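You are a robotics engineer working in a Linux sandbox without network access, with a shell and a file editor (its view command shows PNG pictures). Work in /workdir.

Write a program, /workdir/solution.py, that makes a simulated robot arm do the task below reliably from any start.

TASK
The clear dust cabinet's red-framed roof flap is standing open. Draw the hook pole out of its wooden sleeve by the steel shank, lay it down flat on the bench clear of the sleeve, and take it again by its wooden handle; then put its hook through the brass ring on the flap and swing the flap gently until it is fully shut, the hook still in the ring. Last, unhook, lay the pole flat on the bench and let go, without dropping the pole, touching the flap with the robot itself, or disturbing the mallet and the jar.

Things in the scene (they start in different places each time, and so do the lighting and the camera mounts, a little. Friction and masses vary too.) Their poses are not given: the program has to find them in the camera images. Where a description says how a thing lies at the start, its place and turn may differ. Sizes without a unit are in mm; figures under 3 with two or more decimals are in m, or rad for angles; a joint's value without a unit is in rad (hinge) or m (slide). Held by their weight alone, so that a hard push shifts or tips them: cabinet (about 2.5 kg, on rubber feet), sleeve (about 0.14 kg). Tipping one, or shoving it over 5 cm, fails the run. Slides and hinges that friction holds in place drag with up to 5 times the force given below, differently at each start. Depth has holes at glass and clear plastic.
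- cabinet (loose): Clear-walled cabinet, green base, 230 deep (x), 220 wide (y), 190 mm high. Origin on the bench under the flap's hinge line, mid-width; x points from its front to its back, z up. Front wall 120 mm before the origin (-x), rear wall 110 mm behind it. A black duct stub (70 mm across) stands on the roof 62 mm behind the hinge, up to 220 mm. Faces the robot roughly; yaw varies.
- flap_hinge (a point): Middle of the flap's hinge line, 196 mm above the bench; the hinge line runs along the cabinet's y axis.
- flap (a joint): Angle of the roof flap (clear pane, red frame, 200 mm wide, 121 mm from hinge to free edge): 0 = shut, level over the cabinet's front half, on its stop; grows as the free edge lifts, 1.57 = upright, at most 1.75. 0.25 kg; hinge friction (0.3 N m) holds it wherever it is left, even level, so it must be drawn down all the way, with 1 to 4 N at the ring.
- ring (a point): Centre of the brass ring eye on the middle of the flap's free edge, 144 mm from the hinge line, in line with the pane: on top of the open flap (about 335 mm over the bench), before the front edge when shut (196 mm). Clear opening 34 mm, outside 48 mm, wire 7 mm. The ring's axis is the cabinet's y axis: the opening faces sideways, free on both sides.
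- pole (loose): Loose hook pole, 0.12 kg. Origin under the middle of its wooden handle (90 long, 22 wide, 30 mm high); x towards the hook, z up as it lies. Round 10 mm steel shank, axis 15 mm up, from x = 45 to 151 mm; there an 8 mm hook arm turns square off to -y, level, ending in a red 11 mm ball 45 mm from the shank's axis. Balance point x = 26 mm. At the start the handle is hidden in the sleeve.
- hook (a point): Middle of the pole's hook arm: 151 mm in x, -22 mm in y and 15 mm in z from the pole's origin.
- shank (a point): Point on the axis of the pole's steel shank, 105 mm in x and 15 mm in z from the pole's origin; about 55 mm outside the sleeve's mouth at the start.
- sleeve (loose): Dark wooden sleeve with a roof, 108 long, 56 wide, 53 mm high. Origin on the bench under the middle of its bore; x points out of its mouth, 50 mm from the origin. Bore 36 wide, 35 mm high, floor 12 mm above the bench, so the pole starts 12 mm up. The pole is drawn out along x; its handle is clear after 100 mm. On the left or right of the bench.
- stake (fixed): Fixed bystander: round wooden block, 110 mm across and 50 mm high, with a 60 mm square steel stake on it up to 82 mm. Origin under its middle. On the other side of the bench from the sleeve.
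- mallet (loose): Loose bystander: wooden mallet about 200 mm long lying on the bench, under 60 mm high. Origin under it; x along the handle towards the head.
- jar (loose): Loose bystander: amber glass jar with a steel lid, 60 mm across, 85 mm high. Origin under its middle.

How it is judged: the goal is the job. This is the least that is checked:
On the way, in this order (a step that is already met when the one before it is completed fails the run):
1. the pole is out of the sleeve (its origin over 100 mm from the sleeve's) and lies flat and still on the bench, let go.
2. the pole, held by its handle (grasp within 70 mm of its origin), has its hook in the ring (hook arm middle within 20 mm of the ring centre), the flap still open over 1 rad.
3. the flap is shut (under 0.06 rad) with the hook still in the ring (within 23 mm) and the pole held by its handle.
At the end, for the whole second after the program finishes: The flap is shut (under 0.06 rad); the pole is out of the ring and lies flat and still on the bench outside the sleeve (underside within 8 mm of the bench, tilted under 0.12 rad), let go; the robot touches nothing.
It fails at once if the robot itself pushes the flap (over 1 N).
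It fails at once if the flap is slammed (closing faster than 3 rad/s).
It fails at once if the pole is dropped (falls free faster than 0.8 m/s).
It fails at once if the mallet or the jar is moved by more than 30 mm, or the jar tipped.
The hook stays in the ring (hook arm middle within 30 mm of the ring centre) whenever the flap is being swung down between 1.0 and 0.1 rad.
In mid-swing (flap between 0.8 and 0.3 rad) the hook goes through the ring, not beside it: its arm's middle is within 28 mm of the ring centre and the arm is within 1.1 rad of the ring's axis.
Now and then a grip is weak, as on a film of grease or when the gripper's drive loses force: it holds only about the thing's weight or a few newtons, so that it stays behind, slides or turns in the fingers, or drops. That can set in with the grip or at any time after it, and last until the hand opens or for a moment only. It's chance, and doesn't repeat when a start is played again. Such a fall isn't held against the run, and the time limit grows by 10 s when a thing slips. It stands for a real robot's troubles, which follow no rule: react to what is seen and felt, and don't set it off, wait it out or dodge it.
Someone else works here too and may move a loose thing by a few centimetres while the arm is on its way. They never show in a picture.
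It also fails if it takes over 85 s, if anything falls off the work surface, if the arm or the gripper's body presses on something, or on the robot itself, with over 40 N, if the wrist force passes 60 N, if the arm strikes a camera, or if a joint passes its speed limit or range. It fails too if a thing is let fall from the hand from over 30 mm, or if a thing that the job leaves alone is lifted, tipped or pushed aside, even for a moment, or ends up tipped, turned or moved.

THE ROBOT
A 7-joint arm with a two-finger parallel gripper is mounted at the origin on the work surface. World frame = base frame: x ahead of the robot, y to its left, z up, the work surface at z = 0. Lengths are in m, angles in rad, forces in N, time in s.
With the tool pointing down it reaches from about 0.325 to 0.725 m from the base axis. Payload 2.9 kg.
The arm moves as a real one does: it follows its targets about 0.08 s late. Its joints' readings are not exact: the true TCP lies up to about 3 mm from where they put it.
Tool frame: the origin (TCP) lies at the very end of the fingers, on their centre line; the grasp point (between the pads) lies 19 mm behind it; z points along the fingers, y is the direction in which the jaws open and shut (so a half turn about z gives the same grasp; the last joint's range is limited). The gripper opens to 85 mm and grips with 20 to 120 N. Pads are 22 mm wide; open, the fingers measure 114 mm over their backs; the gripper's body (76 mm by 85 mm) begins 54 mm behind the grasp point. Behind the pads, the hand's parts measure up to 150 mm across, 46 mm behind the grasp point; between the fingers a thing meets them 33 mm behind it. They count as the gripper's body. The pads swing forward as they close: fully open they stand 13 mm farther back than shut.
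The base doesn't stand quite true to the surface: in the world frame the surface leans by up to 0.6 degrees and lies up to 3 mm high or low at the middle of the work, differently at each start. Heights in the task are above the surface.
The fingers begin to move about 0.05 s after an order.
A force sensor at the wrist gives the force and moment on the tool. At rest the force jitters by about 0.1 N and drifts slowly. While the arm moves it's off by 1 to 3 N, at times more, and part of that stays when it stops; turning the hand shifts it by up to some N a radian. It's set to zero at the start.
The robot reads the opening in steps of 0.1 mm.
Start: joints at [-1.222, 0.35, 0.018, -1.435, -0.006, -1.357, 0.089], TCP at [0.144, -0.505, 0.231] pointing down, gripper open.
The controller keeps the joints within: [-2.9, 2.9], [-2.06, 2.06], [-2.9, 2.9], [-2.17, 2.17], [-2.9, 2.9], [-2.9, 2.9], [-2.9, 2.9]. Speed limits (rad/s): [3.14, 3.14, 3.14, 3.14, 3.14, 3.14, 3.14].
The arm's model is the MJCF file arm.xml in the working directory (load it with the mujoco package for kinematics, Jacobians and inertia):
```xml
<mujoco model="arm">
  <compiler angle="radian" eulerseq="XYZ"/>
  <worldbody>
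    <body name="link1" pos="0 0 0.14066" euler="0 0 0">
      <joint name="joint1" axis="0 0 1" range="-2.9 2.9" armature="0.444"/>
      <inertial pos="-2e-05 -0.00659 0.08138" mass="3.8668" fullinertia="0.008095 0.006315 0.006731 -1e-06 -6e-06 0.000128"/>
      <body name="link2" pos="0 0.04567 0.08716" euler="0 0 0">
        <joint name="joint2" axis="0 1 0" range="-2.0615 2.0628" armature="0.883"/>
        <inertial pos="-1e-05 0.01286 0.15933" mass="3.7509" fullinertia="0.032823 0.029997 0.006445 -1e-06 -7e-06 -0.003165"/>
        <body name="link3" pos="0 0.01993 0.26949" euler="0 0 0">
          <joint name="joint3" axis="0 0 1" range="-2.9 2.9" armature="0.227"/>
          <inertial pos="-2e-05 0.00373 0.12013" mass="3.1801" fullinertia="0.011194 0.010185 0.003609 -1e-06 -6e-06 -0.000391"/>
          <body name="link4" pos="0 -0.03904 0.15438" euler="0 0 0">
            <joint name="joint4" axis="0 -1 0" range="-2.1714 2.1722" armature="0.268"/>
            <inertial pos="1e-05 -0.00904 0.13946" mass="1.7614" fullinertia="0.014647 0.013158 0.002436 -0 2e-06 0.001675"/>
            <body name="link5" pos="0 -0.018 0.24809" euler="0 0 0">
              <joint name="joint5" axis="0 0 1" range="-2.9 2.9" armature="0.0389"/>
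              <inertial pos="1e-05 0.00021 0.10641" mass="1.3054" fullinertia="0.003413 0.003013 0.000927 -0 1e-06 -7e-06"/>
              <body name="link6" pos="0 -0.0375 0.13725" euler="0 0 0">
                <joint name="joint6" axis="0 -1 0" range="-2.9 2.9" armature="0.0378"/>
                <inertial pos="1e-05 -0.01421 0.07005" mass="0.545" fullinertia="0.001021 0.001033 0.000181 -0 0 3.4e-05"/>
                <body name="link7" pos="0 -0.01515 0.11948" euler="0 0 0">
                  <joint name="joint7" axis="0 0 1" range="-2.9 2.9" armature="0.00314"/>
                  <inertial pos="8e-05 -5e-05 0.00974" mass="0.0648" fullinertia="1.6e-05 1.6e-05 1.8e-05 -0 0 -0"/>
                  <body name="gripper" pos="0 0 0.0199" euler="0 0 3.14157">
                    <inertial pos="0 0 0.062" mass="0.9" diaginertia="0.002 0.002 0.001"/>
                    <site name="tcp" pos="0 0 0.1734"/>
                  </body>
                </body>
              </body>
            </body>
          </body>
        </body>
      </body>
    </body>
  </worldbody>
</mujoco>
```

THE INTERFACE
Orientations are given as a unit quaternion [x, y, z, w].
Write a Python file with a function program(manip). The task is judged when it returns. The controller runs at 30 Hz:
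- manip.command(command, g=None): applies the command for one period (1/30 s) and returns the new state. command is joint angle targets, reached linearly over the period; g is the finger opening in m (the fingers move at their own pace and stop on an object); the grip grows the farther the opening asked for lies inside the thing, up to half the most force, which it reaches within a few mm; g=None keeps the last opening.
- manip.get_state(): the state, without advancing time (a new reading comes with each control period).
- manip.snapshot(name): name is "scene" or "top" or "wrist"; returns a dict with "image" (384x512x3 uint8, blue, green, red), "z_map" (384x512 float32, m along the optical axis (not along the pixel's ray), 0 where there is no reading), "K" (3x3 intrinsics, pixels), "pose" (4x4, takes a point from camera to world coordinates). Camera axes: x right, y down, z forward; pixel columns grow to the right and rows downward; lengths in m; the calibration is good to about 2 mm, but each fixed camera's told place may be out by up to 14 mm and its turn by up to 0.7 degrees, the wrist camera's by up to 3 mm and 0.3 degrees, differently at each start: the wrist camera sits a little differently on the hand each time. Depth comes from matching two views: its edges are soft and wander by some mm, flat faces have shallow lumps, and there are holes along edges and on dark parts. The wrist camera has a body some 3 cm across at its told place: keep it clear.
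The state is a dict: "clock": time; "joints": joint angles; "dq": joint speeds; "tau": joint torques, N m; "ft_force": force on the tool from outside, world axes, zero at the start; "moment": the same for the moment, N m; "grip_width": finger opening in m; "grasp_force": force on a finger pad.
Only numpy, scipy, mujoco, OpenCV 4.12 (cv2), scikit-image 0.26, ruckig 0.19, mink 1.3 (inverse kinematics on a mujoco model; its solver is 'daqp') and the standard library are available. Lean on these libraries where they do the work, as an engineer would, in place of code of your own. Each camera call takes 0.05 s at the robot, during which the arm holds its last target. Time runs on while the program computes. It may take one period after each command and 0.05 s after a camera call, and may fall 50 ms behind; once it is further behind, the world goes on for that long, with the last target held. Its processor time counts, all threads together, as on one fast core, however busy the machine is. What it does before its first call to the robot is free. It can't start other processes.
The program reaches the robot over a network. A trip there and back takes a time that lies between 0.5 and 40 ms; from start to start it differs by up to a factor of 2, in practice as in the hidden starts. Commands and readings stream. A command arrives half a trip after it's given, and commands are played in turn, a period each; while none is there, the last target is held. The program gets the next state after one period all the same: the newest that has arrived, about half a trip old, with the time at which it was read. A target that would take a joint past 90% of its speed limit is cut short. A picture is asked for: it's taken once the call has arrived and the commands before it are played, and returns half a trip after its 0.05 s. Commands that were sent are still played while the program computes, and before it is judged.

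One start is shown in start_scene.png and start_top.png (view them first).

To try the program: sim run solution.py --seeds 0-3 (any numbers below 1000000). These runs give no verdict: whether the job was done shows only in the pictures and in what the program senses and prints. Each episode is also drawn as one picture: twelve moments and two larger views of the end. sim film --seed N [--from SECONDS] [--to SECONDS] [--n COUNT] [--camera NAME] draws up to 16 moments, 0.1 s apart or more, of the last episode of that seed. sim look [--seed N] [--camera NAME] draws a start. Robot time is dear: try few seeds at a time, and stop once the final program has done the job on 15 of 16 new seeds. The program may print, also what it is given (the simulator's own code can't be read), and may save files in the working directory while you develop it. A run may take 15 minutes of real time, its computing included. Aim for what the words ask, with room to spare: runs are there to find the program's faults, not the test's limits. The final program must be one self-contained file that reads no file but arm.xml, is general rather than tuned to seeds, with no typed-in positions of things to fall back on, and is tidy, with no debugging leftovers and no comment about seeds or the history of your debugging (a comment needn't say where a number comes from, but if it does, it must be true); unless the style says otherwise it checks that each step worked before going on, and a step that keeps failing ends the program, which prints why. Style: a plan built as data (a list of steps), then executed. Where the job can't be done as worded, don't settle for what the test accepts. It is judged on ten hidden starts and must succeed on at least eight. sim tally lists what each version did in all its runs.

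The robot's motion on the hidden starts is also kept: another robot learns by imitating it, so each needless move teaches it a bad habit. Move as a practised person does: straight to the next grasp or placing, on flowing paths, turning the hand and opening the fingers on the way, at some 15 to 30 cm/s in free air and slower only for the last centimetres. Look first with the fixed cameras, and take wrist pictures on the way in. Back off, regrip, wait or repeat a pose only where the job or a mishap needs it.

View /workdir/start_scene.png

View /workdir/start_top.png

```bash
cd /workdir; ls -la; cat arm.xml; sim --help; nproc; python -V
```

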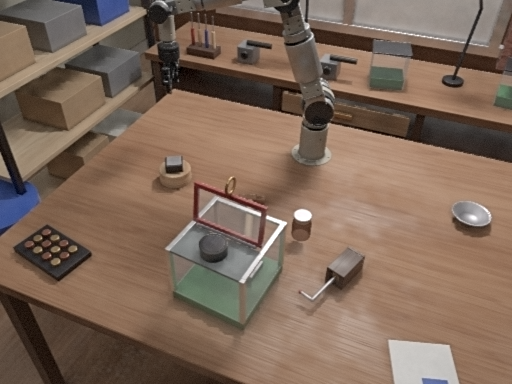

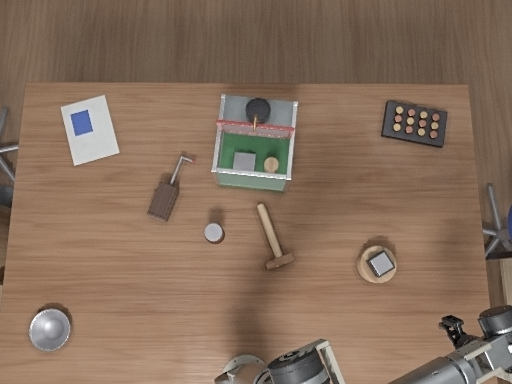

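```text
total 536
drwxr-xr-x  3 agent agent   4096 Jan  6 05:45 .
drwxr-xr-x 23 root  root    4096 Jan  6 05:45 ..
-rw-r--r--  1 agent agent   2418 Jan  1  1970 arm.xml
drwxr-xr-x  2 agent agent   4096 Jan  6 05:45 pics
-rw-r--r--  1 agent agent 280216 Jan  1  1970 start_scene.png
-rw-r--r--  1 agent agent 247716 Jan  1  1970 start_top.png
<mujoco model="arm">
  <compiler angle="radian" eulerseq="XYZ"/>
  <worldbody>
    <body name="link1" pos="0 0 0.14066" euler="0 0 0">
      <joint name="joint1" axis="0 0 1" range="-2.9 2.9" armature="0.444"/>
      <inertial pos="-2e-05 -0.00659 0.08138" mass="3.8668" fullinertia="0.008095 0.006315 0.006731 -1e-06 -6e-06 0.000128"/>
      <body name="link2" pos="0 0.04567 0.08716" euler="0 0 0">
        <joint name="joint2" axis="0 1 0" range="-2.0615 2.0628" armature="0.883"/>
        <inertial pos="-1e-05 0.01286 0.15933" mass="3.7509" fullinertia="0.032823 0.029997 0.006445 -1e-06 -7e-06 -0.003165"/>
        <body name="link3" pos="0 0.01993 0.26949" euler="0 0 0">
          <joint name="joint3" axis="0 0 1" range="-2.9 2.9" armature="0.227"/>
          <inertial pos="-2e-05 0.00373 0.12013" mass="3.1801" fullinertia="0.011194 0.010185 0.003609 -1e-06 -6e-06 -0.000391"/>
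          <body name="link4" pos="0 -0.03904 0.15438" euler="0 0 0">
            <joint name="joint4" axis="0 -1 0" range="-2.1714 2.1722" armature="0.268"/>
            <inertial pos="1e-05 -0.00904 0.13946" mass="1.7614" fullinertia="0.014647 0.013158 0.002436 -0 2e-06 0.001675"/>
            <body name="link5" pos="0 -0.018 0.24809" euler="0 0 0">
              <joint name="joint5" axis="0 0 1" range="-2.9 2.9" armature="0.0389"/>
              <inertial pos="1e-05 0.00021 0.10641" mass="1.3054" fullinertia="0.003413 0.003013 0.000927 -0 1e-06 -7e-06"/>
              <body name="link6" pos="0 -0.0375 0.13725" euler="0 0 0">
                <joint name="joint6" axis="0 -1 0" range="-2.9 2.9" armature="0.0378"/>
                <inertial pos="1e-05 -0.01421 0.07005" mass="0.545" fullinertia="0.001021 0.001033 0.000181 -0 0 3.4e-05"/>
                <body name="link7" pos="0 -0.01515 0.11948" euler="0 0 0">
                  <joint name="joint7" axis="0 0 1" range="-2.9 2.9" armature="0.00314"/>
                  <inertial pos="8e-05 -5e-05 0.00974" mass="0.0648" fullinertia="1.6e-05 1.6e-05 1.8e-05 -0 0 -0"/>
                  <body name="gripper" pos="0 0 0.0199" euler="0 0 3.14157">
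                    <inertial pos="0 0 0.062" mass="0.9" diaginertia="0.002 0.002 0.001"/>
                    <site name="tcp" pos="0 0 0.1734"/>
                  </body>
                </body>
              </body>
            </body>
          </body>
        </body>
      </body>
    </body>
  </worldbody>
</mujoco>usage: sim [-h] {run,look,film,tally} ...

positional arguments:
  {run,look,film,tally}

options:
  -h, --help            show this help message and exit
4
Python 3.13.15
```

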